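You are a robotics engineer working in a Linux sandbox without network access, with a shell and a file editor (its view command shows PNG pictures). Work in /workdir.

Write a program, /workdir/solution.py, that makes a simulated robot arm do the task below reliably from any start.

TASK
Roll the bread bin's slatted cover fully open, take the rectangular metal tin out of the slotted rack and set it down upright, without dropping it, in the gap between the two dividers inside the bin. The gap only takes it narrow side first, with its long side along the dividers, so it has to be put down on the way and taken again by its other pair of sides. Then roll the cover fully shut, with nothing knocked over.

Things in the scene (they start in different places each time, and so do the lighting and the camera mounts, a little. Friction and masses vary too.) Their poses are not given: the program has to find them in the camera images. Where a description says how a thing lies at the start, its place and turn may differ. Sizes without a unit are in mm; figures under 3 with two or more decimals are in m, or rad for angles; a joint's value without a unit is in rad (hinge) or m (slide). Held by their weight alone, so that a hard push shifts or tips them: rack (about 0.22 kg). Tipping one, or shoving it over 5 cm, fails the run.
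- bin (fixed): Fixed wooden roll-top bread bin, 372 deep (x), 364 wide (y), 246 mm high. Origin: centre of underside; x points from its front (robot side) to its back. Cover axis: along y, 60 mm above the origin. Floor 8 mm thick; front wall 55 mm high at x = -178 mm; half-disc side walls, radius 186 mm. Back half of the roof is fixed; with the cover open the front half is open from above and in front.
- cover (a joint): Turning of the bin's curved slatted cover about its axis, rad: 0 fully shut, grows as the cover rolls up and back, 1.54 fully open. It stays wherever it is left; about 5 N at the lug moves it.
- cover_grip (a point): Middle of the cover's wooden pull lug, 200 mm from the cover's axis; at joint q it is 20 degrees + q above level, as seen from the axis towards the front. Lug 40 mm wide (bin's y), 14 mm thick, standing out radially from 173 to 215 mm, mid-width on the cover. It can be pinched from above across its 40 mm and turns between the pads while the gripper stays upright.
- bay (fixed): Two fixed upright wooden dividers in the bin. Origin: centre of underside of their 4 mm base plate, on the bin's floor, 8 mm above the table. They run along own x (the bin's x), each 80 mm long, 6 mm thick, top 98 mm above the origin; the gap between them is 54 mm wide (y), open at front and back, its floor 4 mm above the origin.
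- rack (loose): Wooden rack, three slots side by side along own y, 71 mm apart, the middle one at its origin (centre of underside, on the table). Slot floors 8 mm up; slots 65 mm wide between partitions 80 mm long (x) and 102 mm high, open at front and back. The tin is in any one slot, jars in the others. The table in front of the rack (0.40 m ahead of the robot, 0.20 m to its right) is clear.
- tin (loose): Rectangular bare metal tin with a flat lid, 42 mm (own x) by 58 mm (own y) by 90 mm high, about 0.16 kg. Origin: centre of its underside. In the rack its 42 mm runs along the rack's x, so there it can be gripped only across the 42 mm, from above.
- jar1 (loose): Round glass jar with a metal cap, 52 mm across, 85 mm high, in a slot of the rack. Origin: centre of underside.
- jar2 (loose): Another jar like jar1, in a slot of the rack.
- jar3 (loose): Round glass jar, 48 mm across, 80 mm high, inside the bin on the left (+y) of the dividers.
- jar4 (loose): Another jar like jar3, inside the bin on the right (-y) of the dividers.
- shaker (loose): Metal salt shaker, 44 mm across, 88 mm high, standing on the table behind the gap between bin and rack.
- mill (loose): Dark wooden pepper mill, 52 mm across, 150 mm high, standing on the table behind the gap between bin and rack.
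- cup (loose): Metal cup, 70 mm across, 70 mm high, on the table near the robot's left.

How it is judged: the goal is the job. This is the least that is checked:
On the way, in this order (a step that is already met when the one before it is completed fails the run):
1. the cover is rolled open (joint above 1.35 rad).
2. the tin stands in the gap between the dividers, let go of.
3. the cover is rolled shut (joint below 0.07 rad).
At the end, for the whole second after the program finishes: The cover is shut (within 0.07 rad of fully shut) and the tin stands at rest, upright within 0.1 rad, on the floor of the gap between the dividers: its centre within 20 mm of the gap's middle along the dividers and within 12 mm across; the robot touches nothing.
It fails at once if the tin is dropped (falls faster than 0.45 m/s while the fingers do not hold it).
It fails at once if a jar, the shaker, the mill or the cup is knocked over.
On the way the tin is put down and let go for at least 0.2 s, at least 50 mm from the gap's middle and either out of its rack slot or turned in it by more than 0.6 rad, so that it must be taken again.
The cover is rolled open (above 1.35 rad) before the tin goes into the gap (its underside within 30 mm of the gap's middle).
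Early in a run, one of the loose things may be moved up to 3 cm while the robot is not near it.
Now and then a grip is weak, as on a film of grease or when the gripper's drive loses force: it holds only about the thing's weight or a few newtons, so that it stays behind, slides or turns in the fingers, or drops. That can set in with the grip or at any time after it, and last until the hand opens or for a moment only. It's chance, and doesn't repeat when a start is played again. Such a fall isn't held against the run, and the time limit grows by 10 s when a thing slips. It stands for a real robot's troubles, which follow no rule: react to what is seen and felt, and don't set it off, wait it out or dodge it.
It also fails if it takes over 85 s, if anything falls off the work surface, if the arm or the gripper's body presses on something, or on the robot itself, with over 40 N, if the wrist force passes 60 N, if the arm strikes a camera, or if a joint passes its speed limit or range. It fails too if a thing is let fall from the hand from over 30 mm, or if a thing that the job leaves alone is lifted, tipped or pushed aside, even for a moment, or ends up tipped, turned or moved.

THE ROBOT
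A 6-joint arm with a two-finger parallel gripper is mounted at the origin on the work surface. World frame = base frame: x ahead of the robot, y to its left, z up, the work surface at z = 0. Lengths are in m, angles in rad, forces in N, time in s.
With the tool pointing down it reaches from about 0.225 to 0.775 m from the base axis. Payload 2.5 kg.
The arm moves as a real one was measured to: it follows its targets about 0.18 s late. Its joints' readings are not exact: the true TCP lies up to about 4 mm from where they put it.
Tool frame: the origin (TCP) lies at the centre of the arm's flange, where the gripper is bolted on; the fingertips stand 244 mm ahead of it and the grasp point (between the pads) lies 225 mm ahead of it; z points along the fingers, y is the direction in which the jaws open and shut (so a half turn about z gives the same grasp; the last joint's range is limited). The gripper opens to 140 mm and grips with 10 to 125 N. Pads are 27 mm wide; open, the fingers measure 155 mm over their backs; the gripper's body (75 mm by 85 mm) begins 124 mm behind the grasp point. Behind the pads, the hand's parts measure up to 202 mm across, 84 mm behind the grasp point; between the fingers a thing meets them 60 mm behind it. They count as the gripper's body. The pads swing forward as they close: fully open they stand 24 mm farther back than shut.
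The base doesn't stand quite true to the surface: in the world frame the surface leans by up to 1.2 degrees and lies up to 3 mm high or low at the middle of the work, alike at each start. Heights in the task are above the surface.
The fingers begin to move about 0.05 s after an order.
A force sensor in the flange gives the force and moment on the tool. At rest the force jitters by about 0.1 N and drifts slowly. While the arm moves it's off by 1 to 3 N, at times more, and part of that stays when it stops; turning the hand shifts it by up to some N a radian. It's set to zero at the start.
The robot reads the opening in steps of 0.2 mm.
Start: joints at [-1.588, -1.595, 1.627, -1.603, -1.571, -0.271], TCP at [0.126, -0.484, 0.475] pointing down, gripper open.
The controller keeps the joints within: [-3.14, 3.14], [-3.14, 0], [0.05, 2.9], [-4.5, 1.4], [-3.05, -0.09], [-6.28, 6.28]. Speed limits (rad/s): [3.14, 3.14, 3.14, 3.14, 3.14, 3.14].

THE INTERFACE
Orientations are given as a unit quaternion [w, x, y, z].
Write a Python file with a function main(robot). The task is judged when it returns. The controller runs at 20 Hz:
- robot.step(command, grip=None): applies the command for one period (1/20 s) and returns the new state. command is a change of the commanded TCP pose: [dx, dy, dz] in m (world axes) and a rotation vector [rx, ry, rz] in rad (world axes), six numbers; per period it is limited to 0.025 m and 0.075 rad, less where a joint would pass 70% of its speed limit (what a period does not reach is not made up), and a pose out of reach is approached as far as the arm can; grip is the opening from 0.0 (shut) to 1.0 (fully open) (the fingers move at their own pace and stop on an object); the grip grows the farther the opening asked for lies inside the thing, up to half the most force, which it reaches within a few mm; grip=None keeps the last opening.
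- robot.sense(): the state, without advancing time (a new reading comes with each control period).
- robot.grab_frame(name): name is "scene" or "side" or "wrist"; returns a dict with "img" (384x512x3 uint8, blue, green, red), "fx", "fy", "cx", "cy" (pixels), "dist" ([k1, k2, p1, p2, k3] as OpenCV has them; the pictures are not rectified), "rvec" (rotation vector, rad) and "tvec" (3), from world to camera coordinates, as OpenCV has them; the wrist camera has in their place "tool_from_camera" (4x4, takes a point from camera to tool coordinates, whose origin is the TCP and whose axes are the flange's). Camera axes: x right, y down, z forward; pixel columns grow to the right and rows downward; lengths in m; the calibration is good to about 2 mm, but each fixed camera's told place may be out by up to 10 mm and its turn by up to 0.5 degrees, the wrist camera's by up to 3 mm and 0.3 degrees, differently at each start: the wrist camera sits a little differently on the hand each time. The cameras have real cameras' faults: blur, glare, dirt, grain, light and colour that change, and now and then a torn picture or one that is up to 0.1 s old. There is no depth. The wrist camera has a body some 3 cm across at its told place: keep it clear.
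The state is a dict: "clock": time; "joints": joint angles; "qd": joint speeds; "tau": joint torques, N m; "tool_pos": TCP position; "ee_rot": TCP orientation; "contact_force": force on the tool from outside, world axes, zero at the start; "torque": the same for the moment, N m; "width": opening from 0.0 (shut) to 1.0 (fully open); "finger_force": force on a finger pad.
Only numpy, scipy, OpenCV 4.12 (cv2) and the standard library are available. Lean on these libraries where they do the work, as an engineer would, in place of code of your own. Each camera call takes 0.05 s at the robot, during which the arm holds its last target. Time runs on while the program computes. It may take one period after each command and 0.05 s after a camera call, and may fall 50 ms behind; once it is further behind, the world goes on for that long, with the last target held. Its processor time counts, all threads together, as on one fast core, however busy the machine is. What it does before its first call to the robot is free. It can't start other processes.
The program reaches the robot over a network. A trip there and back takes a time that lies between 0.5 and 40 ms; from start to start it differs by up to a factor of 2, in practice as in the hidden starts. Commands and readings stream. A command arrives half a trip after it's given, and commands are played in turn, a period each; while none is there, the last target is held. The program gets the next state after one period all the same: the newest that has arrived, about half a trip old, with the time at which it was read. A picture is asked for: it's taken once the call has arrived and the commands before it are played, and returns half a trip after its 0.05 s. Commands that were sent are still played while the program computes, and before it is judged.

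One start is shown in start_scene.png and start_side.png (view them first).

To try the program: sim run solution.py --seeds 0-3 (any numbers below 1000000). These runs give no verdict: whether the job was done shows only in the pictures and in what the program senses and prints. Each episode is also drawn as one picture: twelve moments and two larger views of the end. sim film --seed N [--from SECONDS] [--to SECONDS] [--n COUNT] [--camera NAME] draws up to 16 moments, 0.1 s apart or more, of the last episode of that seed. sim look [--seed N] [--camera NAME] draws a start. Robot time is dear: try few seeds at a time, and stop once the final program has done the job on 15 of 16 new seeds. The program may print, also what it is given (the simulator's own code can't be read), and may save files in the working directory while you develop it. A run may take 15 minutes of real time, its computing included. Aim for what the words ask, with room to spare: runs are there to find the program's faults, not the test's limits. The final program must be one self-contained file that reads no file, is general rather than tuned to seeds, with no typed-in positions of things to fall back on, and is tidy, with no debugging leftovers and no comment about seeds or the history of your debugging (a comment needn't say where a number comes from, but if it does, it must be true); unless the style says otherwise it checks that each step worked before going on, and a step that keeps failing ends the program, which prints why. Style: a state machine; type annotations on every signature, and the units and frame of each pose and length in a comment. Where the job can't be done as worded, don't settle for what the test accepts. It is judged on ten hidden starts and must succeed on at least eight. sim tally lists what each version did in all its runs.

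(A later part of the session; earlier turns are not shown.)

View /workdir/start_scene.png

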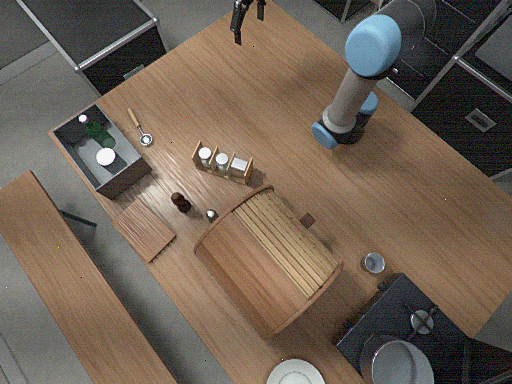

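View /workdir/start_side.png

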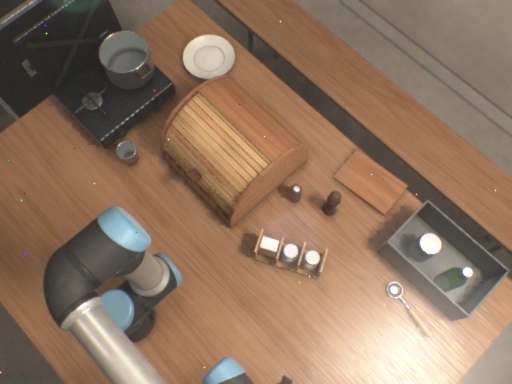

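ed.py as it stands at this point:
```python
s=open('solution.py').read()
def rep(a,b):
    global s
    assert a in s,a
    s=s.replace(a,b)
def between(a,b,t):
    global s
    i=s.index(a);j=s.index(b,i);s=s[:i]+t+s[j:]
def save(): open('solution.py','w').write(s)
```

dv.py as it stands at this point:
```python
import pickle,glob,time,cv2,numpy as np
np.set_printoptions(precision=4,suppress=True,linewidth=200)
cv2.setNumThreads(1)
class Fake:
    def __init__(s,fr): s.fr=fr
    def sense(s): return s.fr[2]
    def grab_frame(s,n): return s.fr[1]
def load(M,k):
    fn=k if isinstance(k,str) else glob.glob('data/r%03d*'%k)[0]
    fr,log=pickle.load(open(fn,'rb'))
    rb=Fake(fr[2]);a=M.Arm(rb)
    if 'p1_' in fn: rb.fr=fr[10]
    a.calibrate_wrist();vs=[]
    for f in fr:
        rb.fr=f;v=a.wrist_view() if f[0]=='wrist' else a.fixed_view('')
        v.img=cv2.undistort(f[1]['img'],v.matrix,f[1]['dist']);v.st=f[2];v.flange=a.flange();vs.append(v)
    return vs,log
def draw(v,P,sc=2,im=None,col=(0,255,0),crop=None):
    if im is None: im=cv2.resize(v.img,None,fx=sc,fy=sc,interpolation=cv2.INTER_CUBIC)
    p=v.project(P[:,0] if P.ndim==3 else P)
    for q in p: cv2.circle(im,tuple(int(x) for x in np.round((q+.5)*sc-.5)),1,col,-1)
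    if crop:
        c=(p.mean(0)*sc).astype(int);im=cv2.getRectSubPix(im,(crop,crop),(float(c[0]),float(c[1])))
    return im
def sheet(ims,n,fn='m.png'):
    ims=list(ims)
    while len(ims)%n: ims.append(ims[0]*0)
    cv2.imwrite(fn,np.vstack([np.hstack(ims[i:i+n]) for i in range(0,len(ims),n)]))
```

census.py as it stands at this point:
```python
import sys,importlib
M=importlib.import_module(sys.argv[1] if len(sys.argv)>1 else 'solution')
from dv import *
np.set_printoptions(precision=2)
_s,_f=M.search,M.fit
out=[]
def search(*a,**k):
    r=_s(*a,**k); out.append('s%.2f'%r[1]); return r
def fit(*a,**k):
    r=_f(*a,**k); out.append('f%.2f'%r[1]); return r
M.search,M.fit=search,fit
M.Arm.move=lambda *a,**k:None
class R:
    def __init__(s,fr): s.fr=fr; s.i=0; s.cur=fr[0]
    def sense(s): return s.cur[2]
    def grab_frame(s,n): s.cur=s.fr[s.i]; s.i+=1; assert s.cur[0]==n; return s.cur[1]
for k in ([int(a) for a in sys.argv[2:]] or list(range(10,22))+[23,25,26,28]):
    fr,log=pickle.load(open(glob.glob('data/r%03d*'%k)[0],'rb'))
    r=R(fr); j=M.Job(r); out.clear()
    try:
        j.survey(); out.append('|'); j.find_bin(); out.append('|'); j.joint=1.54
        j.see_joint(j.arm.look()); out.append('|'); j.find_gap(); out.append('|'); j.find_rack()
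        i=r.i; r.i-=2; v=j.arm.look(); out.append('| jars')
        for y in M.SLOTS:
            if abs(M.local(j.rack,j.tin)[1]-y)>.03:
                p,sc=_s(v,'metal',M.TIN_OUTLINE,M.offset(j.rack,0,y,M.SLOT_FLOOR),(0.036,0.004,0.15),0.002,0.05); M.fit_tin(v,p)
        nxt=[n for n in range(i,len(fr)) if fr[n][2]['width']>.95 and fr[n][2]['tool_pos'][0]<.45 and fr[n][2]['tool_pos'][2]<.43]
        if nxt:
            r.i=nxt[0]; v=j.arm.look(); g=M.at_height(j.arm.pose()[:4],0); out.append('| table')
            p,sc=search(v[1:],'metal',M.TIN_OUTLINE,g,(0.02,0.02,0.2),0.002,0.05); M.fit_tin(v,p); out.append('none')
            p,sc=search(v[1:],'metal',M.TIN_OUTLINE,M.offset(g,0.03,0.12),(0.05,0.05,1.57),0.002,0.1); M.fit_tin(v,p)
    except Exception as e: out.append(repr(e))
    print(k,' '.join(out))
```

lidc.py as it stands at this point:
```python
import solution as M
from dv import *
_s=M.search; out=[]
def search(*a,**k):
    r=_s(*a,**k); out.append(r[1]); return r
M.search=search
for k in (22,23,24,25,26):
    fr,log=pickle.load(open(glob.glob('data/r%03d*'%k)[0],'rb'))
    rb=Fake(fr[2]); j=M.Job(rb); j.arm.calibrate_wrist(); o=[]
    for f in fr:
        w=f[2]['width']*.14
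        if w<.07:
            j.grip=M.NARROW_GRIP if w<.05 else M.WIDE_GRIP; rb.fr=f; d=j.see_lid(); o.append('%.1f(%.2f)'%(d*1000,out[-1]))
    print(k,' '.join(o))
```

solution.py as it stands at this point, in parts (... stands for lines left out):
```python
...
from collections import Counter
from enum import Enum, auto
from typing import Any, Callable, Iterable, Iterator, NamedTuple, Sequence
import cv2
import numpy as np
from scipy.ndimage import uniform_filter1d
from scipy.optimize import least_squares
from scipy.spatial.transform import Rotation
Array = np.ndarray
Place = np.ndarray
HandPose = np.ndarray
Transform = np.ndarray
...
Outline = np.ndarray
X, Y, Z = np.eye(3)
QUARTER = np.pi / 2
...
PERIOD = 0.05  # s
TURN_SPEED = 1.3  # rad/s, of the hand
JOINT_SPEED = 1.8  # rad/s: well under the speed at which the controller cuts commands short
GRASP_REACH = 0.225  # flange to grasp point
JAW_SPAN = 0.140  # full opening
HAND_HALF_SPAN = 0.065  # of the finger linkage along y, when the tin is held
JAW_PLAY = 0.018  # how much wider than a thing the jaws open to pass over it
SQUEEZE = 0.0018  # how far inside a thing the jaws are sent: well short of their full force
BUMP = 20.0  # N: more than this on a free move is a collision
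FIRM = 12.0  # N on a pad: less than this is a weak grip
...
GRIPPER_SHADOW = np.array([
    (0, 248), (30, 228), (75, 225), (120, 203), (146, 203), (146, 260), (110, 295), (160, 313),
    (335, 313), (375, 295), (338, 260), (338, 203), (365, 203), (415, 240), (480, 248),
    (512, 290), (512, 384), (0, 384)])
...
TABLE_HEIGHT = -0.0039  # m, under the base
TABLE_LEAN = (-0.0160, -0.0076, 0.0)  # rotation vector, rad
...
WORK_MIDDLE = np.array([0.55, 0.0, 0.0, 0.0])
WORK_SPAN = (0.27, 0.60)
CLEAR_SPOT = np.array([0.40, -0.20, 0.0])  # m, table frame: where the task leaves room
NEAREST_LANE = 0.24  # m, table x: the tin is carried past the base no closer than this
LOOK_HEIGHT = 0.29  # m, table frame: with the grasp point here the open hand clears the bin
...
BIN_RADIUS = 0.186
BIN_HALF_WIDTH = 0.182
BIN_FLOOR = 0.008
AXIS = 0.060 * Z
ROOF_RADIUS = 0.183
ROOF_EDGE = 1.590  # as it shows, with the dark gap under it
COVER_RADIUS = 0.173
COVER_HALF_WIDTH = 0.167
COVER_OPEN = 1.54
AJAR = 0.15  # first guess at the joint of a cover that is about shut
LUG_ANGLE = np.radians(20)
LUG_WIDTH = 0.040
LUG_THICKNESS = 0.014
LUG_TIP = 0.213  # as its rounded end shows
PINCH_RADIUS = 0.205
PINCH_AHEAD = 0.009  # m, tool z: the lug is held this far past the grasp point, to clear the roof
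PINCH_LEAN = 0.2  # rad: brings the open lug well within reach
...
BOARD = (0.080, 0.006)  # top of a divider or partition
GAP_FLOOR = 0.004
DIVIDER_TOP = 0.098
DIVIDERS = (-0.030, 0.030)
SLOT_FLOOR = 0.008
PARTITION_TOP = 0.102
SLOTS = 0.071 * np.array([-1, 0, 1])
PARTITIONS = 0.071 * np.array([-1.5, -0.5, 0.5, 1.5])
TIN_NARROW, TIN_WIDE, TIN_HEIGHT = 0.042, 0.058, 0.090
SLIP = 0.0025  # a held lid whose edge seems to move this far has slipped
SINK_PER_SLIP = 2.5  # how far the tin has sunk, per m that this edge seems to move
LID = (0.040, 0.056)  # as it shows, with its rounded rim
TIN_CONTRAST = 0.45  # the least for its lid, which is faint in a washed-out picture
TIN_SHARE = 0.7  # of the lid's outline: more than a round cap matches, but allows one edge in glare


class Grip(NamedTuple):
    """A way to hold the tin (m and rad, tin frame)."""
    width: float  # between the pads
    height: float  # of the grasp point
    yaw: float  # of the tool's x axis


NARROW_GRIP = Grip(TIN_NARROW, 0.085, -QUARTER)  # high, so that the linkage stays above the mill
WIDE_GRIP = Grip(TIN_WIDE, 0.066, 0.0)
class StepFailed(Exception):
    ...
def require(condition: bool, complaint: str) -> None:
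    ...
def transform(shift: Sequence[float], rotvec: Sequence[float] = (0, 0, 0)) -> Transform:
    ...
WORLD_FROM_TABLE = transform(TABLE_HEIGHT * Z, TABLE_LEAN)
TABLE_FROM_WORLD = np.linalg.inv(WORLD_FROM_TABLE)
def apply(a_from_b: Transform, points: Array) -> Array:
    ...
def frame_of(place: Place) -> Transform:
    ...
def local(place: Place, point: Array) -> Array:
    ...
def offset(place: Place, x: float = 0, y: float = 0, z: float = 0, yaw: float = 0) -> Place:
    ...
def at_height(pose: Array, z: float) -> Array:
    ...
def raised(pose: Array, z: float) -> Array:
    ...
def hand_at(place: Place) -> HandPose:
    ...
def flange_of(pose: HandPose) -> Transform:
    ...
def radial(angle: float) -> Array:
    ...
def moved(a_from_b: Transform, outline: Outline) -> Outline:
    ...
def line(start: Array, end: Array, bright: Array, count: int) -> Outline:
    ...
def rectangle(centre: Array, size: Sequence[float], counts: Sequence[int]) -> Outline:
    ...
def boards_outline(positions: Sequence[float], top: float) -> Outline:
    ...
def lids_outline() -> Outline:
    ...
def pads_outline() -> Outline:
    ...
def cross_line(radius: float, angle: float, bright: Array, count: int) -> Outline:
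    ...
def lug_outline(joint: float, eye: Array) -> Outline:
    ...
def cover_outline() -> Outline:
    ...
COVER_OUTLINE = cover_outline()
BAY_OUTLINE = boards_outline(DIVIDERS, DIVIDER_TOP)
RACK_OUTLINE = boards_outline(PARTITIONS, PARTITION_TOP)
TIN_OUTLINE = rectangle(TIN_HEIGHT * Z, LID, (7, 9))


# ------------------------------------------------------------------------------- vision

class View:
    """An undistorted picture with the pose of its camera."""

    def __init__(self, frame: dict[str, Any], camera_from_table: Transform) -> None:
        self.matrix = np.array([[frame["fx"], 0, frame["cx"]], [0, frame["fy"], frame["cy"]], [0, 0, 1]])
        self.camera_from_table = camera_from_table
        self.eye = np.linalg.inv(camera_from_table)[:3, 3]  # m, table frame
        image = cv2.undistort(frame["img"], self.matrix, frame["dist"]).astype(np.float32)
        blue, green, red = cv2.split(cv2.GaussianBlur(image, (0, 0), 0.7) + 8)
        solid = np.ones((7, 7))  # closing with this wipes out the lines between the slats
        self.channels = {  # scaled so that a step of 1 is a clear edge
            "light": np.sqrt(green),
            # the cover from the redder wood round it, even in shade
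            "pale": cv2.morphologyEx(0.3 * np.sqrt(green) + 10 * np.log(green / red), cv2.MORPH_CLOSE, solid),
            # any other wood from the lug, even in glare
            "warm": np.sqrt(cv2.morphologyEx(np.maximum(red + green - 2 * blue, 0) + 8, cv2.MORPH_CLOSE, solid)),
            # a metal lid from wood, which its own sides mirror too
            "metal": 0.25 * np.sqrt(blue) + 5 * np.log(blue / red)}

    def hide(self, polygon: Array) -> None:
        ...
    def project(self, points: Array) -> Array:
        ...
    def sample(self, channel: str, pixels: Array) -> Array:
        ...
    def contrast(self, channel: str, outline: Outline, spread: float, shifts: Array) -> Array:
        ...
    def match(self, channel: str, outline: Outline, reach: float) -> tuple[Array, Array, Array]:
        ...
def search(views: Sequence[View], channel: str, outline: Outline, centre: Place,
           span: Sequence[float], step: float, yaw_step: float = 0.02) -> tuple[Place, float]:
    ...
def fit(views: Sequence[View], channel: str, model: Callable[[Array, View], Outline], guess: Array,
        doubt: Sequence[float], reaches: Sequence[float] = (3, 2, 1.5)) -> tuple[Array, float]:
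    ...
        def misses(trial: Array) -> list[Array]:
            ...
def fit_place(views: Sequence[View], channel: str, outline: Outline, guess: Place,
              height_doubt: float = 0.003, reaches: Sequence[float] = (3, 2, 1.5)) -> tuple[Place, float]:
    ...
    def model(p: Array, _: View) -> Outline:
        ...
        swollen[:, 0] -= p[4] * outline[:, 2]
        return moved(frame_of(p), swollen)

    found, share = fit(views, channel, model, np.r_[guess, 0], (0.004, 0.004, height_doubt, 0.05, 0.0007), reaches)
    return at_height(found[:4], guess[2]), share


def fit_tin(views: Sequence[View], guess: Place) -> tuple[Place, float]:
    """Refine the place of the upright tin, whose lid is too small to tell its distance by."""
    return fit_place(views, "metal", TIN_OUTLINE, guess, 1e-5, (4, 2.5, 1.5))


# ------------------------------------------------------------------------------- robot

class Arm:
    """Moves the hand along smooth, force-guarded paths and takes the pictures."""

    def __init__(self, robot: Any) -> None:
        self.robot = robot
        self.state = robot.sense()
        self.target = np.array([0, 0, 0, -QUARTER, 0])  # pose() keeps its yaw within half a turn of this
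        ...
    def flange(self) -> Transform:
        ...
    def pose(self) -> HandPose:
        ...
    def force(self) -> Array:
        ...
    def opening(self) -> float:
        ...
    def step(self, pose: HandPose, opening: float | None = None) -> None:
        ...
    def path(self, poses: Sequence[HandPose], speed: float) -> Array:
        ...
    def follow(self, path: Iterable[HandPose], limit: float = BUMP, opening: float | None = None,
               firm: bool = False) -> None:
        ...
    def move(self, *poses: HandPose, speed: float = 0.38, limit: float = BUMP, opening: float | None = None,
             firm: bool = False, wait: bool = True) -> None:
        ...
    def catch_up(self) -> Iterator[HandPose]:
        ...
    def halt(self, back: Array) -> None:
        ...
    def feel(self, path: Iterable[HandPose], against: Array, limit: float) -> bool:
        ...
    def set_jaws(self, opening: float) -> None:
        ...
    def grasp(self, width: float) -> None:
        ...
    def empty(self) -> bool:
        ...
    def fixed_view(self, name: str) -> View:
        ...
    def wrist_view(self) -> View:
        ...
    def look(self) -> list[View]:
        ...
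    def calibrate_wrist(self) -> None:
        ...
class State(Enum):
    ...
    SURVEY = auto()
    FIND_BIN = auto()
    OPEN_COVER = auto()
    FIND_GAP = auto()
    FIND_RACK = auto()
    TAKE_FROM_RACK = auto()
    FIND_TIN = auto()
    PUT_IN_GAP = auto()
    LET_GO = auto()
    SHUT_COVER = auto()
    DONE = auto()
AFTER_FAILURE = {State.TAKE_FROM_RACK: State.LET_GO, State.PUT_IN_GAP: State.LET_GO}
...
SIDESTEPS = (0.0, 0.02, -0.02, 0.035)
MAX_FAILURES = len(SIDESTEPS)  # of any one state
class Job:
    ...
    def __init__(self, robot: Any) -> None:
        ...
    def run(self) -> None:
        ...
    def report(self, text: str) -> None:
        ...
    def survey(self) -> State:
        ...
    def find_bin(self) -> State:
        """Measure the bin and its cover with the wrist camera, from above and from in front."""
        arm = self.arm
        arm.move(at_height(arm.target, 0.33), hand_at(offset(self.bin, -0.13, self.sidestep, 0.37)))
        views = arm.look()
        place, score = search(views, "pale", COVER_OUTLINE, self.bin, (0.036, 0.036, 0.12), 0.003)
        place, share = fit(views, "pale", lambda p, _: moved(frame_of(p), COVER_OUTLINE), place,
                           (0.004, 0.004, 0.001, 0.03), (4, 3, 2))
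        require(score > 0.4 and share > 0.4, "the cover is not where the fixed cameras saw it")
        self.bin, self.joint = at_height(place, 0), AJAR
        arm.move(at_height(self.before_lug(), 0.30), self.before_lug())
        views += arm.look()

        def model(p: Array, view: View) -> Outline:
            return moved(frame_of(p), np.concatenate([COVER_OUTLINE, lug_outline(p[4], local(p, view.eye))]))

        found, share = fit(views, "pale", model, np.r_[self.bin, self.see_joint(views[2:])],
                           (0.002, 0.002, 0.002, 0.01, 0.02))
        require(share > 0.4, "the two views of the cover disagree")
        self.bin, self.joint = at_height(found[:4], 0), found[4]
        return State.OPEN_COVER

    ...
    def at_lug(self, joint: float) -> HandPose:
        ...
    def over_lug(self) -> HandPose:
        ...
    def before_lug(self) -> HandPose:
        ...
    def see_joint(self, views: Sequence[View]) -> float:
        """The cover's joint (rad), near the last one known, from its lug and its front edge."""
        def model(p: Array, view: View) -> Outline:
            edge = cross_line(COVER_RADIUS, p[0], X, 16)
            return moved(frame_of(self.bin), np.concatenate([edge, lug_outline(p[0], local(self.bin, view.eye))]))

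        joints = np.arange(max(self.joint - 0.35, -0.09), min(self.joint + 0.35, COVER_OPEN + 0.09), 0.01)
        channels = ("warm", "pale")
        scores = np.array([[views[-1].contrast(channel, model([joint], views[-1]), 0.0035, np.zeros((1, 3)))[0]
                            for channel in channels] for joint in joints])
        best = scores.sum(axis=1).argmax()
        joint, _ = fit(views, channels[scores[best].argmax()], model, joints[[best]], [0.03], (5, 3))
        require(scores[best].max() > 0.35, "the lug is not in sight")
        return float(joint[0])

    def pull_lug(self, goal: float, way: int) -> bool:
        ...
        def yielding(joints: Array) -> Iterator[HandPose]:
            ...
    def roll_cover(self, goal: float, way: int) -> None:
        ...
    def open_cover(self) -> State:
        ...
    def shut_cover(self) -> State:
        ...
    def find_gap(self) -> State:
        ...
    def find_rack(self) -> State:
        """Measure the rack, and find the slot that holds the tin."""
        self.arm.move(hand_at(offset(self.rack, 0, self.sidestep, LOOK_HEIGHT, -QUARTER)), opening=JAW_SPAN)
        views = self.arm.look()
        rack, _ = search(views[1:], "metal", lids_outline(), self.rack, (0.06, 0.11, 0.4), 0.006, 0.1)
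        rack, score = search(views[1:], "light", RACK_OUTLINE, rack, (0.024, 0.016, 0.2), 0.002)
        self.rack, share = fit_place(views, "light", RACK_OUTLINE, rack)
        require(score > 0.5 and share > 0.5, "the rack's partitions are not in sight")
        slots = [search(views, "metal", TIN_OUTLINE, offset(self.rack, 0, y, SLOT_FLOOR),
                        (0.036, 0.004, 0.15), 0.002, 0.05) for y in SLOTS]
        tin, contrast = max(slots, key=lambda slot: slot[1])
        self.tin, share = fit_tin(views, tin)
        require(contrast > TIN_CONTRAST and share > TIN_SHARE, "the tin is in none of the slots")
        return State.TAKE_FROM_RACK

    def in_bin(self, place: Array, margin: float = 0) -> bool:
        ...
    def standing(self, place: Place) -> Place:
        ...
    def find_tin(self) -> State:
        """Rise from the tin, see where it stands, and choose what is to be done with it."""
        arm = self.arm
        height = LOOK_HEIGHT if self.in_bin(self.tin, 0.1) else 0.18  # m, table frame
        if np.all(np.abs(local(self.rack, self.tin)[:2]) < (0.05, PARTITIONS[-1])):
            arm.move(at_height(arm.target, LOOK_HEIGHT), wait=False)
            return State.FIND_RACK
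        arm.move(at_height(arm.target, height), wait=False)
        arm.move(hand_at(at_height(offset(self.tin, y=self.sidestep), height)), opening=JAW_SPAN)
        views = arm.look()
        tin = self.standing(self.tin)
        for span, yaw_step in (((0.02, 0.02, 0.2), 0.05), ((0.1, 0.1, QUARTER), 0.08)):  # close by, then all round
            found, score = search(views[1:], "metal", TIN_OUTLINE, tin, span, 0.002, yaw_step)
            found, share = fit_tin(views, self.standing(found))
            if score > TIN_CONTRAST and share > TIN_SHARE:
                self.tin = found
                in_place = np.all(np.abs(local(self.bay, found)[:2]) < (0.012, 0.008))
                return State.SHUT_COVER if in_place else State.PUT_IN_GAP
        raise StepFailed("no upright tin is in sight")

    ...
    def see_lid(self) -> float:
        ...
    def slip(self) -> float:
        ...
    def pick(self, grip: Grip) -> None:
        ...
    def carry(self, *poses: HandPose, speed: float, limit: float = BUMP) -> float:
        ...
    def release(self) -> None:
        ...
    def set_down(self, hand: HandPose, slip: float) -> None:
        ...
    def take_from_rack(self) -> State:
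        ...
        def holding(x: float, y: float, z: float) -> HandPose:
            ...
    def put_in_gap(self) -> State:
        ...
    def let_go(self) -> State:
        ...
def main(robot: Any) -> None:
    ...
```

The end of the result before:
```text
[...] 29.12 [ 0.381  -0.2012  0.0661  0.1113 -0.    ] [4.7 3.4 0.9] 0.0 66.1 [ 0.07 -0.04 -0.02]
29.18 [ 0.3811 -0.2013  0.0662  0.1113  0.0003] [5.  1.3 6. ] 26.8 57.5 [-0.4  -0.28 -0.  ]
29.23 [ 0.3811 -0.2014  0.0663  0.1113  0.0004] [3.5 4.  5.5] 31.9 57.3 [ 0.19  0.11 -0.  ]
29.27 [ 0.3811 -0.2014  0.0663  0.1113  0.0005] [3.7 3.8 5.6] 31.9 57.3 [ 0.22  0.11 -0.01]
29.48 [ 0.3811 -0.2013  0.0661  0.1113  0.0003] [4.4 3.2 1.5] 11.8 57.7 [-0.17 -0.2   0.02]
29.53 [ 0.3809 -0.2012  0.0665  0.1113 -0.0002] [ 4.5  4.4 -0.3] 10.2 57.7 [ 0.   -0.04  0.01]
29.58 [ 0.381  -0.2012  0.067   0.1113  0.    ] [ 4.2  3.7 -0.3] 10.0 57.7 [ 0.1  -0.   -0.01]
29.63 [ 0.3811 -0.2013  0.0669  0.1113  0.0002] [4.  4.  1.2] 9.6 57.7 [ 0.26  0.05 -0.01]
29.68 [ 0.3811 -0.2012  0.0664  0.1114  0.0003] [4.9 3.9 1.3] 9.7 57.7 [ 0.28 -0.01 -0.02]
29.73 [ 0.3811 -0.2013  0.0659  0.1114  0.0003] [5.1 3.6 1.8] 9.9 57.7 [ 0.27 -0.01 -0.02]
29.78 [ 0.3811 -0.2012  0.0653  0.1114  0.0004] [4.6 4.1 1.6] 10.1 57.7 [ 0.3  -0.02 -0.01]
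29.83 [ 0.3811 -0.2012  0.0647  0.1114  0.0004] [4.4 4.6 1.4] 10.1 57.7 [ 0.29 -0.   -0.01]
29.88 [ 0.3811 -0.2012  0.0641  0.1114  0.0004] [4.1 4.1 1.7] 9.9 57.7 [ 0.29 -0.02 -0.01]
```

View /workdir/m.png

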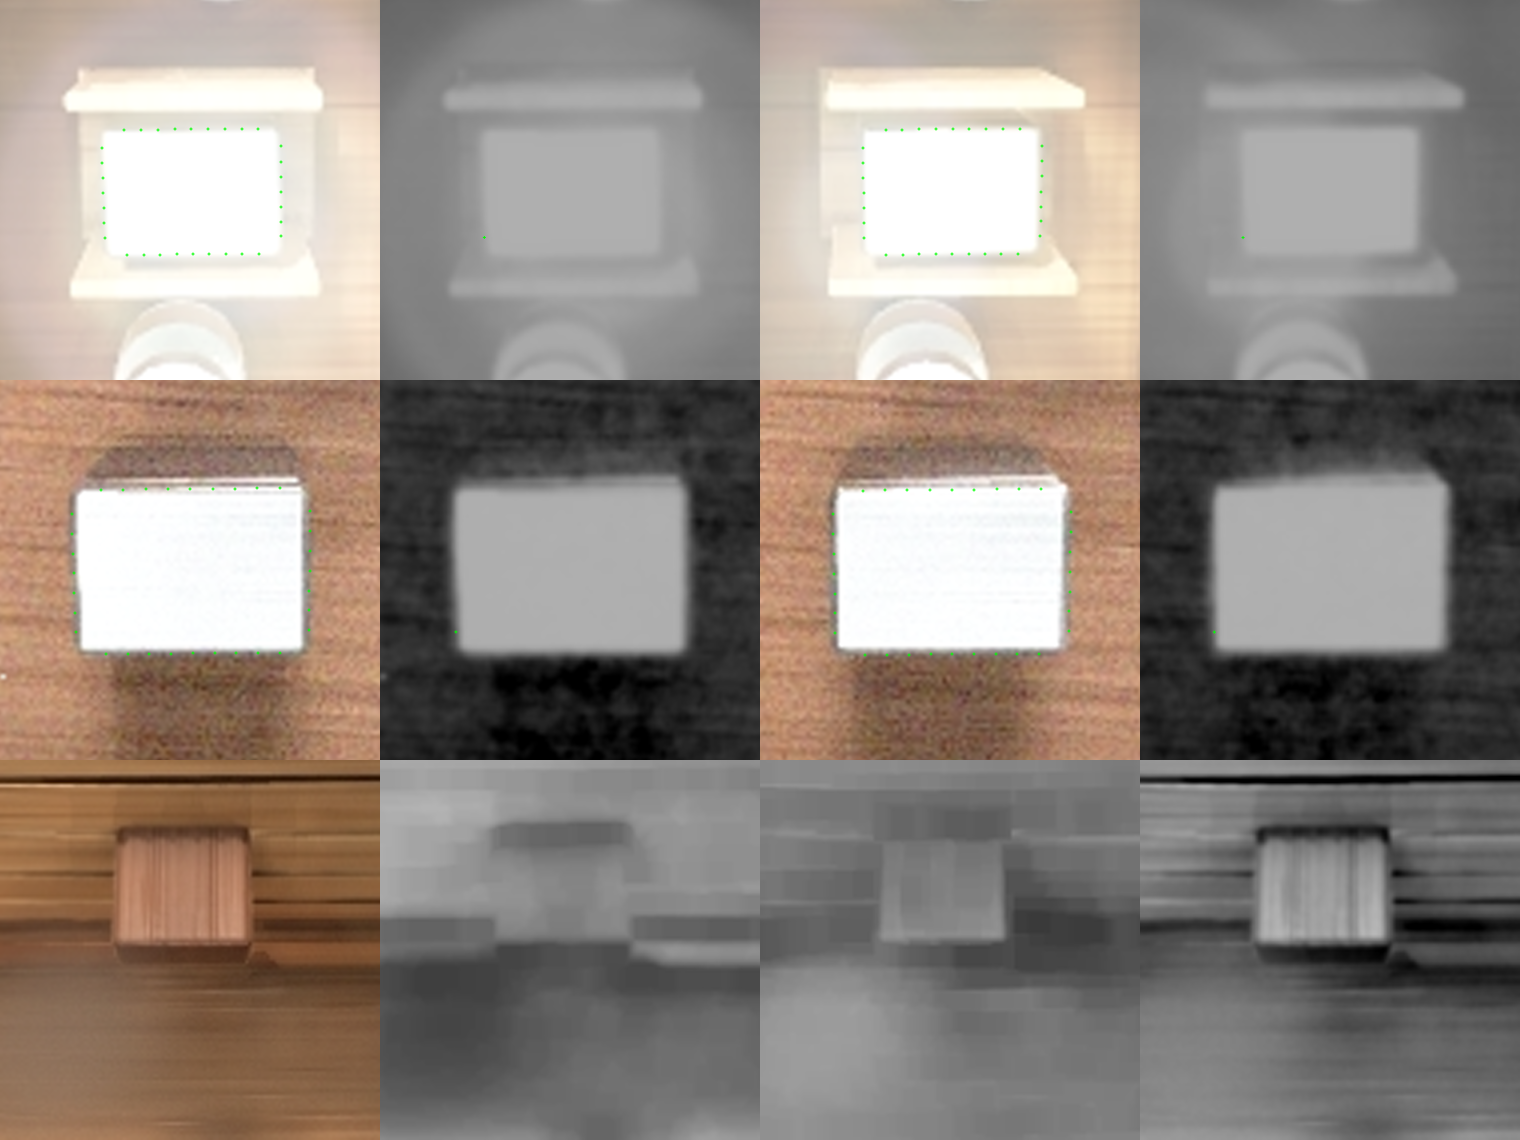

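```bash
cd /workdir && cp solution.py solution_v4.py && cat > tidy6.py <<'EOF'
from ed import *
rep('''        image = cv2.undistort(frame["img"], self.matrix, frame["dist"]).astype(np.float32)
''', '''        image = unveiled(cv2.undistort(frame["img"], self.matrix, frame["dist"]))
''')
rep('''class View:
''', '''def unveiled(image: Array) -> Array:
    """A picture (as floats) without the white veil of glare, which shows as a lack of dark parts."""
    darkest = cv2.erode(cv2.blur(image[..., 0], (5, 5)), np.ones((61, 61))).astype(np.float32)
    veil = cv2.blur(np.clip(1.3 * (darkest - 70), 0, 180), (41, 41))[..., None]
    return np.maximum(image - veil, 0) * (255 / (255 - veil))


class View:
''')
rep('''            # a metal lid from wood,''', '''            # the cover from the lug, even when that is lit as brightly
            "hue": cv2.morphologyEx(10 * (green - blue) / (np.abs(red - blue) + 10), cv2.MORPH_CLOSE, solid),
            # a metal lid from wood,''')
save()
EOF
python3 tidy6.py; sed -i 's/+\[23,25,26,28\]/+[23,25,26,28,29,30,31]/' census.py; python3 census.py; cat > lugc.py <<'EOF'
import solution as M
from solution import *
from dv import *
np.set_printoptions(precision=2)
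M.Arm.move=lambda *a,**k:None
class R:
    def __init__(s,fr): s.fr=fr; s.i=0; s.cur=fr[0]
    def sense(s): return s.cur[2]
    def grab_frame(s,n): s.cur=s.fr[s.i]; s.i+=1; assert s.cur[0]==n; return s.cur[1]
D=[]
def curve(j,v,c):
    def model(q):
        return moved(frame_of(j.bin), np.concatenate([cross_line(COVER_RADIUS,q,X,16), lug_outline(q, local(j.bin, v.eye))]))
    js=np.arange(max(c-.35,-.09),min(c+.35,1.63),.01)
    return js,np.array([[v.contrast(ch,model(q),0.0035,np.zeros((1,3)))[0] for ch in ('warm','pale','hue')] for q in js])
for k in list(range(10,22))+[23,25,26,27,28,29,30,31]:
    fr,log=pickle.load(open(glob.glob('data/r%03d*'%k)[0],'rb'))
    if k==27: continue
    r=R(fr); j=M.Job(r); j.survey(); j.find_bin(); q=j.joint
    r.i=7; D.append((k,'start',q,*curve(j,j.arm.wrist_view(),.15)))
    r.i=9; D.append((k,'open',1.54,*curve(j,j.arm.wrist_view(),1.54)))
    if k not in (25,26,31):
        r.i=len(fr)-1; D.append((k,'shut',0,*curve(j,j.arm.wrist_view(),0)))
pickle.dump(D,open('lug.pkl','wb'))
for kind in ('start','open','shut'):
  for k,n,q,js,S in D:
    if n!=kind: continue
    o=''
    for name,w in (('w+p',(1,1,0)),('w+p+h',(1,1,1)),('w+h',(1,0,1))):
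        t=S@w; b=t.argmax(); far=np.abs(js-js[b])>.13
        o+=' | %s q=%5.2f top %.2f off %.2f'%(name,js[b],t[b],t[far].max())
    print(k,n,'%.2f'%q,S[(S@(1,1,1)).argmax()],o)
EOF
python3 lugc.py
```

```text
10 s0.81 f1.00 s0.70 s0.95 | s0.89 f0.98 f0.64 f0.76 | f0.32 | s0.99 f0.97 | s0.91 s0.94 f0.96 s0.99 s0.66 s0.45 f1.00 | jars f0.50 f0.59 | table s0.99 f1.00 none s0.41 f0.25
11 s0.96 f1.00 s0.78 s0.96 | s0.80 f0.77 f0.36 f0.85 | f0.27 | s0.89 f0.93 | s0.95 s0.90 f0.95 s0.63 s0.99 s0.61 f1.00 | jars f0.50 f0.44 | table s0.99 f1.00 none s0.38 f0.28
12 s0.95 f1.00 s0.87 s0.96 | s0.97 f1.00 f0.57 f1.00 | f0.55 | s0.97 f1.00 | s0.96 s0.89 f0.90 s0.49 s0.67 s1.00 f1.00 | jars f0.47 f0.56 | table s0.99 f0.94 none s0.36 f0.47
13 s0.81 f1.00 s0.88 s0.94 | s0.90 f1.00 f0.45 f0.75 | f0.36 | s0.91 f0.95 | s0.96 s0.88 f0.89 s0.51 s0.96 s0.55 f1.00 | jars f0.38 f0.62 | table s0.97 f1.00 none s0.23 f0.16
14 s0.98 f1.00 s0.92 s0.93 | s0.90 f0.98 f0.50 f0.85 | f0.61 | s0.83 f0.95 | s0.97 s0.97 f0.99 s0.44 s0.59 s0.99 f1.00 | jars f0.34 f0.47 | table s0.99 f1.00 none s0.41 f0.50
15 s0.78 f1.00 s0.69 s0.97 | s0.94 f0.98 f0.45 f0.96 | f0.68 | s0.88 f0.97 | s0.98 s0.85 f0.94 s1.00 s0.44 s0.52 f1.00 | jars f0.44 f0.53 | table s0.99 f0.97 none s0.18 f0.19
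16 s0.78 f1.00 s0.81 s0.97 | s0.95 f1.00 f0.43 f0.93 | f0.59 | s0.94 f1.00 | s0.97 s0.94 f0.97 s0.99 s0.62 s0.49 f1.00 | jars f0.47 f0.56 | table s1.00 f0.97 none s0.26 f0.28
17 s0.96 f1.00 s0.65 s0.93 | s0.92 f0.98 f0.75 f0.91 | f0.48 | s0.96 f1.00 | s0.99 s0.96 f0.94 s0.43 s0.99 s0.62 f1.00 | jars f0.38 f0.66 | table s1.00 f1.00 none s0.38 f0.50
18 s0.78 f1.00 s0.76 s0.91 | s0.87 f0.98 f0.55 f0.65 | f0.43 | s0.95 f0.90 | s0.99 s0.96 f0.99 s0.53 s0.55 s0.99 f1.00 | jars f0.41 f0.47 | table s0.99 f1.00 none s0.28 f0.28
19 s0.84 f1.00 s0.77 s0.73 | s0.90 f0.96 f0.55 f0.64 | f0.55 | s0.86 f0.93 | s0.88 s0.94 f0.97 s0.43 s0.98 s0.45 f1.00 | jars f0.53 f0.62 | table s0.99 f1.00 none s0.18 f0.03
20 s0.74 f1.00 s0.78 s0.98 | s0.89 f0.87 f0.48 f0.79 | f0.64 | s0.91 f0.93 | s0.94 s0.94 f0.96 s0.49 s0.97 s0.56 f1.00 | jars f0.31 f0.56 | table s0.99 f0.94 none s0.27 f0.28
21 s0.79 f1.00 s0.72 s0.80 | s0.89 f1.00 f0.57 f0.94 | f0.50 | s0.98 f0.95 | s0.99 s0.93 f0.93 s0.51 s0.64 s1.00 f1.00 | jars f0.38 f0.66 | table s1.00 f1.00 none s0.35 f0.50
23 s0.89 f1.00 s0.83 s0.94 | s0.87 f1.00 f0.48 f0.99 | f0.70 | s0.96 f0.97 | s0.98 s0.91 f1.00 s0.98 s0.67 s0.74 f1.00 | jars f0.41 f0.56 | table s0.98 f1.00 none s0.24 f0.22
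25 s0.78 f1.00 s0.83 s0.92 | s0.88 f0.67 f0.36 f0.55 | f0.27 | s0.88 f0.90 | s0.94 s0.98 f1.00 s0.46 s0.62 s1.00 f1.00 | jars f0.28 f0.41 | table s0.99 f0.91 none s0.24 f0.06
26 s0.88 f1.00 s0.91 s0.84 | s0.95 f0.96 f0.80 f0.82 | f0.36 | s0.87 f0.95 | s0.87 s0.90 f1.00 s0.93 s0.49 s0.39 f1.00 | jars f0.41 f0.44 | table s0.96 f1.00 none s0.27 f0.25
28 s0.87 f1.00 s0.96 s0.96 | s0.93 f1.00 f0.66 f0.89 | f0.45 | s0.98 f1.00 | s0.99 s0.94 f0.97 s0.99 s0.54 s0.65 f1.00 | jars f0.44 f0.44 | table s0.99 f1.00 none s0.33 f0.56
29 s0.94 f1.00 s0.65 s0.90 | s0.85 f0.96 f0.48 f0.59 | f0.27 | s0.89 f0.85 | s0.98 s0.90 f0.97 s0.59 s0.99 s0.51 f1.00 | jars f0.34 f0.66 | table s0.98 f1.00 none s0.26 f0.19
30 s0.84 f1.00 s0.74 s0.95 | s0.88 f0.79 f0.36 f0.50 | f0.25 | s0.91 f0.80 | s0.94 s0.96 f0.97 s0.45 s0.98 s0.53 f1.00 | jars f0.47 f0.69 | table s0.99 f0.53 none s0.39 f0.38
31 s0.90 f1.00 s0.74 s0.93 | s0.87 f0.98 f0.66 f0.94 | f0.66 | s0.80 f0.80 | s0.99 s0.86 f0.93 s0.44 s0.56 s0.98 f1.00 | jars f0.41 f0.44 | table s1.00 f1.00 none s0.33 f0.47
10 start 0.27 [0.79 0.93 0.9 ]  | w+p q= 0.26 top 1.73 off 0.51 | w+p+h q= 0.26 top 2.63 off 0.62 | w+h q= 0.27 top 1.70 off 0.54
11 start 0.05 [0.87 0.66 0.73]  | w+p q= 0.07 top 1.53 off 0.31 | w+p+h q= 0.07 top 2.26 off 0.40 | w+h q= 0.07 top 1.60 off 0.34
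12 start 0.12 [0.81 0.9  0.74]  | w+p q= 0.13 top 1.71 off 0.37 | w+p+h q= 0.13 top 2.44 off 0.52 | w+h q= 0.13 top 1.54 off 0.38
13 start 0.01 [0.79 0.59 0.68]  | w+p q= 0.01 top 1.38 off 0.53 | w+p+h q= 0.03 top 2.05 off 0.82 | w+h q= 0.03 top 1.46 off 0.47
14 start 0.06 [0.88 0.79 0.71]  | w+p q= 0.08 top 1.68 off 0.69 | w+p+h q= 0.07 top 2.38 off 0.95 | w+h q= 0.06 top 1.59 off 0.64
15 start 0.20 [0.58 0.82 0.72]  | w+p q= 0.17 top 1.40 off 0.48 | w+p+h q= 0.17 top 2.12 off 0.64 | w+h q= 0.17 top 1.30 off 0.36
16 start 0.19 [0.64 0.88 0.64]  | w+p q= 0.17 top 1.52 off 0.58 | w+p+h q= 0.17 top 2.16 off 0.72 | w+h q= 0.18 top 1.28 off 0.48
17 start 0.14 [0.9  0.97 0.84]  | w+p q= 0.15 top 1.87 off 0.60 | w+p+h q= 0.15 top 2.71 off 0.88 | w+h q= 0.15 top 1.74 off 0.52
18 start 0.09 [0.65 0.08 0.66]  | w+p q= 0.10 top 0.72 off 0.32 | w+p+h q= 0.10 top 1.38 off 0.50 | w+h q= 0.10 top 1.30 off 0.46
19 start -0.04 [0.46 0.75 0.74]  | w+p q=-0.02 top 1.21 off 0.53 | w+p+h q=-0.02 top 1.95 off 0.78 | w+h q=-0.02 top 1.20 off 0.55
20 start 0.09 [0.65 0.67 0.83]  | w+p q= 0.10 top 1.32 off 0.31 | w+p+h q= 0.10 top 2.15 off 0.53 | w+h q= 0.10 top 1.48 off 0.47
21 start 0.06 [0.77 0.71 0.62]  | w+p q= 0.05 top 1.48 off 0.66 | w+p+h q= 0.05 top 2.10 off 0.80 | w+h q= 0.05 top 1.38 off 0.49
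23 start 0.09 [0.86 0.65 0.85]  | w+p q= 0.10 top 1.51 off 0.45 | w+p+h q= 0.10 top 2.36 off 0.67 | w+h q= 0.11 top 1.73 off 0.45
25 start 0.03 [0.88 0.1  0.75]  | w+p q= 0.02 top 0.98 off 0.42 | w+p+h q= 0.02 top 1.72 off 0.62 | w+h q= 0.03 top 1.64 off 0.36
26 start 0.01 [0.85 0.65 0.87]  | w+p q= 0.01 top 1.50 off 0.59 | w+p+h q= 0.01 top 2.37 off 0.90 | w+h q= 0.02 top 1.72 off 0.45
28 start 0.01 [0.84 0.67 0.84]  | w+p q= 0.03 top 1.51 off 0.38 | w+p+h q= 0.03 top 2.35 off 0.59 | w+h q= 0.02 top 1.69 off 0.38
29 start 0.15 [0.5  0.32 0.52]  | w+p q= 0.15 top 0.82 off 0.28 | w+p+h q= 0.15 top 1.34 off 0.35 | w+h q= 0.15 top 1.02 off 0.29
30 start 0.23 [0.71 0.38 0.56]  | w+p q= 0.23 top 1.10 off 0.40 | w+p+h q= 0.22 top 1.65 off 0.44 | w+h q= 0.22 top 1.26 off 0.33
31 start 0.26 [0.84 0.57 0.86]  | w+p q= 0.27 top 1.41 off 0.42 | w+p+h q= 0.27 top 2.28 off 0.50 | w+h q= 0.27 top 1.71 off 0.44
10 open 1.54 [0.69 0.25 0.54]  | w+p q= 1.54 top 0.94 off 0.49 | w+p+h q= 1.54 top 1.49 off 0.64 | w+h q= 1.54 top 1.23 off 0.37
11 open 1.54 [ 0.71 -0.19  0.44]  | w+p q= 1.58 top 0.60 off 0.31 | w+p+h q= 1.56 top 0.96 off 0.46 | w+h q= 1.54 top 1.22 off 0.25
12 open 1.54 [0.71 0.2  0.64]  | w+p q= 1.55 top 1.02 off 0.26 | w+p+h q= 1.54 top 1.56 off 0.41 | w+h q= 1.53 top 1.37 off 0.25
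13 open 1.54 [ 0.75 -0.26  0.67]  | w+p q= 1.60 top 0.59 off 0.24 | w+p+h q= 1.54 top 1.16 off 0.17 | w+h q= 1.54 top 1.41 off 0.04
14 open 1.54 [ 0.71 -0.08  0.66]  | w+p q= 1.54 top 0.71 off 0.10 | w+p+h q= 1.53 top 1.29 off 0.26 | w+h q= 1.53 top 1.37 off 0.09
15 open 1.54 [ 0.84 -0.15  0.62]  | w+p q= 1.55 top 0.73 off 0.18 | w+p+h q= 1.54 top 1.31 off 0.32 | w+h q= 1.53 top 1.47 off 0.15
16 open 1.54 [0.79 0.31 0.64]  | w+p q= 1.54 top 1.09 off 0.18 | w+p+h q= 1.54 top 1.74 off 0.32 | w+h q= 1.53 top 1.45 off 0.22
17 open 1.54 [ 0.75 -0.01  0.75]  | w+p q= 1.54 top 0.75 off 0.08 | w+p+h q= 1.54 top 1.49 off 0.18 | w+h q= 1.54 top 1.50 off 0.10
18 open 1.54 [0.75 0.   0.45]  | w+p q= 1.54 top 0.75 off 0.32 | w+p+h q= 1.54 top 1.20 off 0.44 | w+h q= 1.55 top 1.22 off 0.21
19 open 1.54 [ 0.87 -0.04  0.72]  | w+p q= 1.54 top 0.89 off 0.13 | w+p+h q= 1.53 top 1.54 off 0.24 | w+h q= 1.53 top 1.59 off 0.08
20 open 1.54 [0.78 0.32 0.75]  | w+p q= 1.55 top 1.10 off 0.29 | w+p+h q= 1.55 top 1.85 off 0.44 | w+h q= 1.55 top 1.52 off 0.22
21 open 1.54 [0.51 0.15 0.48]  | w+p q= 1.52 top 0.65 off 0.26 | w+p+h q= 1.52 top 1.14 off 0.43 | w+h q= 1.52 top 0.99 off 0.24
23 open 1.54 [ 0.87 -0.21  0.78]  | w+p q= 1.54 top 0.66 off 0.29 | w+p+h q= 1.54 top 1.44 off 0.45 | w+h q= 1.53 top 1.67 off 0.29
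25 open 1.54 [0.58 0.07 0.41]  | w+p q= 1.48 top 0.99 off 0.22 | w+p+h q= 1.54 top 1.06 off 0.27 | w+h q= 1.56 top 1.05 off 0.13
26 open 1.54 [0.76 0.17 0.69]  | w+p q= 1.54 top 0.94 off 0.13 | w+p+h q= 1.54 top 1.63 off 0.34 | w+h q= 1.54 top 1.46 off 0.13
28 open 1.54 [ 0.71 -0.16  0.68]  | w+p q= 1.56 top 0.59 off 0.08 | w+p+h q= 1.55 top 1.23 off 0.15 | w+h q= 1.55 top 1.38 off 0.04
29 open 1.54 [0.8  0.1  0.31]  | w+p q= 1.54 top 0.90 off 0.18 | w+p+h q= 1.54 top 1.21 off 0.30 | w+h q= 1.54 top 1.11 off 0.16
30 open 1.54 [0.73 0.03 0.55]  | w+p q= 1.51 top 0.83 off 0.37 | w+p+h q= 1.57 top 1.31 off 0.53 | w+h q= 1.57 top 1.28 off 0.31
31 open 1.54 [0.84 0.09 0.68]  | w+p q= 1.55 top 0.94 off 0.37 | w+p+h q= 1.55 top 1.62 off 0.44 | w+h q= 1.54 top 1.53 off 0.31
10 shut 0.00 [0.66 0.38 0.72]  | w+p q= 0.02 top 1.05 off 0.47 | w+p+h q= 0.01 top 1.76 off 0.64 | w+h q= 0.01 top 1.38 off 0.33
11 shut 0.00 [0.81 0.66 0.66]  | w+p q= 0.02 top 1.47 off 0.33 | w+p+h q= 0.02 top 2.13 off 0.39 | w+h q= 0.01 top 1.50 off 0.37
12 shut 0.00 [0.68 0.71 0.63]  | w+p q=-0.02 top 1.39 off 0.57 | w+p+h q=-0.02 top 2.01 off 0.79 | w+h q=-0.03 top 1.31 off 0.62
13 shut 0.00 [0.8  0.57 0.64]  | w+p q= 0.01 top 1.37 off 0.28 | w+p+h q= 0.01 top 2.00 off 0.48 | w+h q= 0.01 top 1.44 off 0.30
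14 shut 0.00 [0.79 0.77 0.71]  | w+p q=-0.05 top 1.56 off 0.57 | w+p+h q=-0.04 top 2.27 off 0.78 | w+h q=-0.03 top 1.51 off 0.36
15 shut 0.00 [0.53 0.42 0.63]  | w+p q=-0.03 top 0.95 off 0.41 | w+p+h q=-0.03 top 1.57 off 0.60 | w+h q=-0.02 top 1.17 off 0.28
16 shut 0.00 [0.53 0.6  0.71]  | w+p q=-0.03 top 1.13 off 0.57 | w+p+h q=-0.03 top 1.84 off 0.76 | w+h q=-0.03 top 1.24 off 0.43
17 shut 0.00 [0.82 0.71 0.79]  | w+p q=-0.01 top 1.54 off 0.40 | w+p+h q=-0.02 top 2.33 off 0.73 | w+h q=-0.03 top 1.62 off 0.51
18 shut 0.00 [ 0.65 -0.11  0.61]  | w+p q=-0.00 top 0.54 off 0.25 | w+p+h q=-0.00 top 1.15 off 0.39 | w+h q=-0.00 top 1.26 off 0.28
19 shut 0.00 [0.53 0.71 0.78]  | w+p q=-0.01 top 1.24 off 0.41 | w+p+h q=-0.02 top 2.02 off 0.55 | w+h q=-0.02 top 1.31 off 0.41
20 shut 0.00 [0.59 0.49 0.82]  | w+p q=-0.01 top 1.09 off 0.29 | w+p+h q=-0.01 top 1.91 off 0.45 | w+h q=-0.01 top 1.41 off 0.36
21 shut 0.00 [0.8  0.65 0.62]  | w+p q=-0.04 top 1.46 off 0.67 | w+p+h q=-0.03 top 2.08 off 0.74 | w+h q=-0.03 top 1.42 off 0.49
23 shut 0.00 [0.82 0.54 0.84]  | w+p q=-0.04 top 1.37 off 0.48 | w+p+h q=-0.04 top 2.21 off 0.72 | w+h q=-0.03 top 1.67 off 0.40
28 shut 0.00 [0.82 0.69 0.84]  | w+p q=-0.02 top 1.52 off 0.52 | w+p+h q=-0.01 top 2.35 off 0.65 | w+h q=-0.00 top 1.66 off 0.29
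29 shut 0.00 [0.42 0.12 0.46]  | w+p q= 0.02 top 0.55 off 0.36 | w+p+h q= 0.01 top 1.00 off 0.55 | w+h q=-0.00 top 0.88 off 0.44
30 shut 0.00 [0.8  0.18 0.57]  | w+p q= 0.04 top 0.98 off 0.43 | w+p+h q= 0.04 top 1.55 off 0.45 | w+h q= 0.04 top 1.37 off 0.29
```

```bash
cd /workdir && cat > tidy7.py <<'EOF'
from ed import *
rep('channels = ("warm", "pale")', 'channels = ("warm", "hue")')
rep("require(scores[best].max() > 0.35,", "require(scores[best].mean() > 0.3,")
rep('require(share > 0.4, "the two views', 'require(share > 0.3, "the two views')
between("TIN_CONTRAST = ", "\n\nclass Grip", "")
between("def fit_tin(", "\n\n# ------------------------------------------------------------------------------- robot", '''def fit_tin(views: Sequence[View], guess: Place, contrast: float) -> tuple[Place, bool]:
    """Refine the place of the upright tin, and tell whether it is the tin rather than, say, a jar.

    contrast is what search gave for guess.  The lid is too small to tell its distance by.
    """
    place, share = fit_place(views, "metal", TIN_OUTLINE, guess, 1e-5, (4, 2.5, 1.5))
    return place, (2 * contrast + share) / 3 > 0.72
''')
rep('''        self.tin, share = fit_tin(views, tin)
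        require(contrast > TIN_CONTRAST and share > TIN_SHARE, ''', '''        self.tin, is_tin = fit_tin(views, tin, contrast)
        require(is_tin, ''')
rep('''            found, share = fit_tin(views, self.standing(found))
            if score > TIN_CONTRAST and share > TIN_SHARE:
''', '''            found, is_tin = fit_tin(views, self.standing(found), score)
            if is_tin:
''')
save()
EOF
python3 tidy7.py; sed -n '/^LID =/,/^class Grip/p' solution.py; cat > c2.py <<'EOF'
import solution as M
from solution import *
from dv import *
np.set_printoptions(precision=4)
M.Arm.move=lambda *a,**k:None
class R:
    def __init__(s,fr): s.fr=fr; s.i=0; s.cur=fr[0]
    def sense(s): return s.cur[2]
    def grab_frame(s,n): s.cur=s.fr[s.i]; s.i+=1; assert s.cur[0]==n; return s.cur[1]
def like(v,g,span=(0.02,0.02,0.2)):
    p,sc=search(v[1:],'metal',TIN_OUTLINE,g,span,0.002,0.05); p,sh=fit_place(v,'metal',TIN_OUTLINE,p,1e-5,(4,2.5,1.5)); return p,(2*sc+sh)/3
for k in list(range(10,22))+[23,25,26,28,29,30,31]:
    fr,log=pickle.load(open(glob.glob('data/r%03d*'%k)[0],'rb'))
    r=R(fr); j=M.Job(r); j.survey(); j.find_bin(); q0=j.joint; j.joint=1.54; q1=j.see_joint(j.arm.look()); j.find_gap(); j.find_rack()
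    r.i-=2; v=j.arm.look(); o='%d bin %s q %.3f %.3f'%(k,j.bin[[0,1,3]],q0,q1); i=r.i
    if k not in (25,26,31): r.i=len(fr)-2; j.joint=0; o+=' %6.3f'%j.see_joint(j.arm.look())
    o+=' slots '+' '.join('%.2f'%like(v,offset(j.rack,0,y,SLOT_FLOOR),(0.036,0.004,0.15))[1] for y in SLOTS)
    n=i
    while n<len(fr)-1:
        s=fr[n][2]
        if s['width']>.95 and fr[n+1][2]['clock']-s['clock']<.2:
            r.i=n; v=j.arm.look(); p=j.arm.pose(); n+=1
            if abs(p[4])<.05:
                if p[2]<.2: o+=' table %.2f'%like(v,at_height(offset(p[:4]),0),(0.04,0.04,.1))[1]
                elif j.in_bin(p): g,l=like(v,offset(j.bay,z=GAP_FLOOR,yaw=-QUARTER)); o+=' gap %.2f %s'%(l,(local(j.bay,g)[:2]*1000).round(1))
        n+=1
    print(o)
EOF
python3 c2.py; sed -i 's/(22,23,24,25,26)/(23,26,28,29,30,31)/' lidc.py; python3 lidc.py
```

```text
LID = (0.040, 0.056)  # as it shows, with its rounded rim


class Grip(NamedTuple):
10 bin [0.5916 0.1339 0.0309] q 0.273 1.547 -0.006 slots 0.99 0.61 0.49 table 0.99 gap 1.00 [1.2 1.1]
11 bin [ 0.6417  0.1365 -0.0963] q 0.052 1.546  0.006 slots 0.58 1.00 0.55 table 1.00 gap 0.97 [ 0.2 -0. ]
12 bin [ 0.6522  0.182  -0.0438] q 0.124 1.535 -0.023 slots 0.48 0.63 1.00 table 0.98 gap 1.00 [1.  2.6]
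13 bin [ 0.5822  0.2281 -0.0266] q 0.014 1.544  0.000 slots 0.46 0.97 0.58 table 0.98 gap 0.96 [0.6 0.4]
14 bin [ 0.6764  0.1324 -0.1063] q 0.064 1.525 -0.038 slots 0.42 0.55 0.99 table 1.00 gap 0.98 [1.1 0.4]
15 bin [ 0.6724  0.1382 -0.0749] q 0.146 1.530 -0.028 slots 1.00 0.43 0.52 table 0.99 gap 1.00 [ 0.9 -0.2]
16 bin [ 0.5516  0.2784 -0.0436] q 0.193 1.531 -0.036 slots 0.99 0.57 0.51 table 0.99 gap 0.96 [0.3 0.3]
17 bin [ 0.7093  0.1479 -0.0809] q 0.138 1.530 -0.032 slots 0.41 1.00 0.63 table 1.00 gap 0.97 [1.1 0.1]
18 bin [0.6105 0.1107 0.0895] q 0.090 1.548 -0.002 slots 0.49 0.52 1.00 table 0.99 gap 0.99 [ 1.  -0.1]
19 bin [ 0.644   0.1931 -0.0287] q -0.041 1.529 -0.034 slots 0.46 0.99 0.49 table 0.99 gap 0.99 [1.  0.1]
20 bin [ 0.6442  0.1783 -0.1113] q 0.089 1.540 -0.013 slots 0.43 0.98 0.56 table 0.97 gap 0.93 [0.9 0.4]
21 bin [ 0.6926  0.1798 -0.0281] q 0.058 1.526 -0.034 slots 0.47 0.64 1.00 table 1.00 gap 0.99 [0.8 0.3]
23 bin [ 0.5283  0.2361 -0.0337] q 0.095 1.528 -0.038 slots 0.99 0.58 0.68 table 0.98 gap 0.99 [ 1.3 -2.3]
25 bin [ 0.6747  0.1904 -0.0712] q 0.030 1.557 slots 0.39 0.55 1.00 table 0.96 table 0.99 table 0.98
26 bin [ 0.6269  0.2349 -0.0754] q 0.008 1.540 slots 0.95 0.46 0.40 table 0.98 table 0.97 table 0.96
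28 bin [ 0.6194  0.0971 -0.054 ] q 0.007 1.544 -0.015 slots 1.00 0.51 0.58 table 1.00 gap 0.99 [ 0.3 -1. ]
29 bin [0.6019 0.1003 0.0055] q 0.148 1.551 -0.007 slots 0.52 0.99 0.55 table 0.98 gap 0.99 [ 0.5 -0.1]
30 bin [0.5622 0.212  0.0064] q 0.230 1.562  0.020 slots 0.46 0.99 0.57 table 0.84 table 0.84 table 0.87 gap 0.98 [1.  0.2]
31 bin [ 0.6511  0.2204 -0.0267] q 0.256 1.545 slots 0.43 0.52 0.99 table 1.00 gap 0.80 [0.9 0.2] gap 0.85 [ 1.1 -0.1] gap 0.86 [0.6 0.2] gap 0.88 [ 1.5 -0.3]
23 -0.4(1.00) -0.4(1.00) -0.4(1.00) -0.5(1.00) 0.3(0.99) 1.1(0.95) 1.1(0.95) 1.1(0.95) 1.0(0.94) 0.6(1.00) 0.5(0.50)
26 0.2(0.99) 0.2(0.99) 0.2(0.99) -0.2(0.99) 0.2(0.99)
28 2.0(1.00) 2.0(1.00) 2.0(1.00) 1.9(1.00) 2.0(1.00) 0.9(0.99) 0.9(0.99) 0.9(0.99) 0.9(0.99) 1.5(0.99) 0.8(0.66)
29 0.3(1.00) 0.3(1.00) 0.2(1.00) 0.1(1.00) 0.2(1.00) 1.1(0.99) 1.1(0.99) 1.0(0.99) 1.1(1.00) 1.0(1.00) 0.7(0.97)
30 -0.7(1.00) -0.7(1.00) -0.9(1.00) -0.9(1.00) -0.4(0.99) -0.3(1.00) -0.4(1.00) -0.7(1.00) 0.2(1.00) 0.3(1.00) 0.3(1.00) 0.0(1.00) 0.3(1.00) 0.0(0.66)
31 0.2(0.99) 0.2(0.99) 0.2(0.99) -0.5(0.99) -0.5(0.99) -0.5(0.99) -1.0(0.99) -1.0(0.99) -1.0(0.99) -1.1(0.99) -0.8(0.97) 2.0(0.97) 2.0(0.97) 2.0(0.97) 2.0(0.97) 1.8(0.97) 0.9(0.49)
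```

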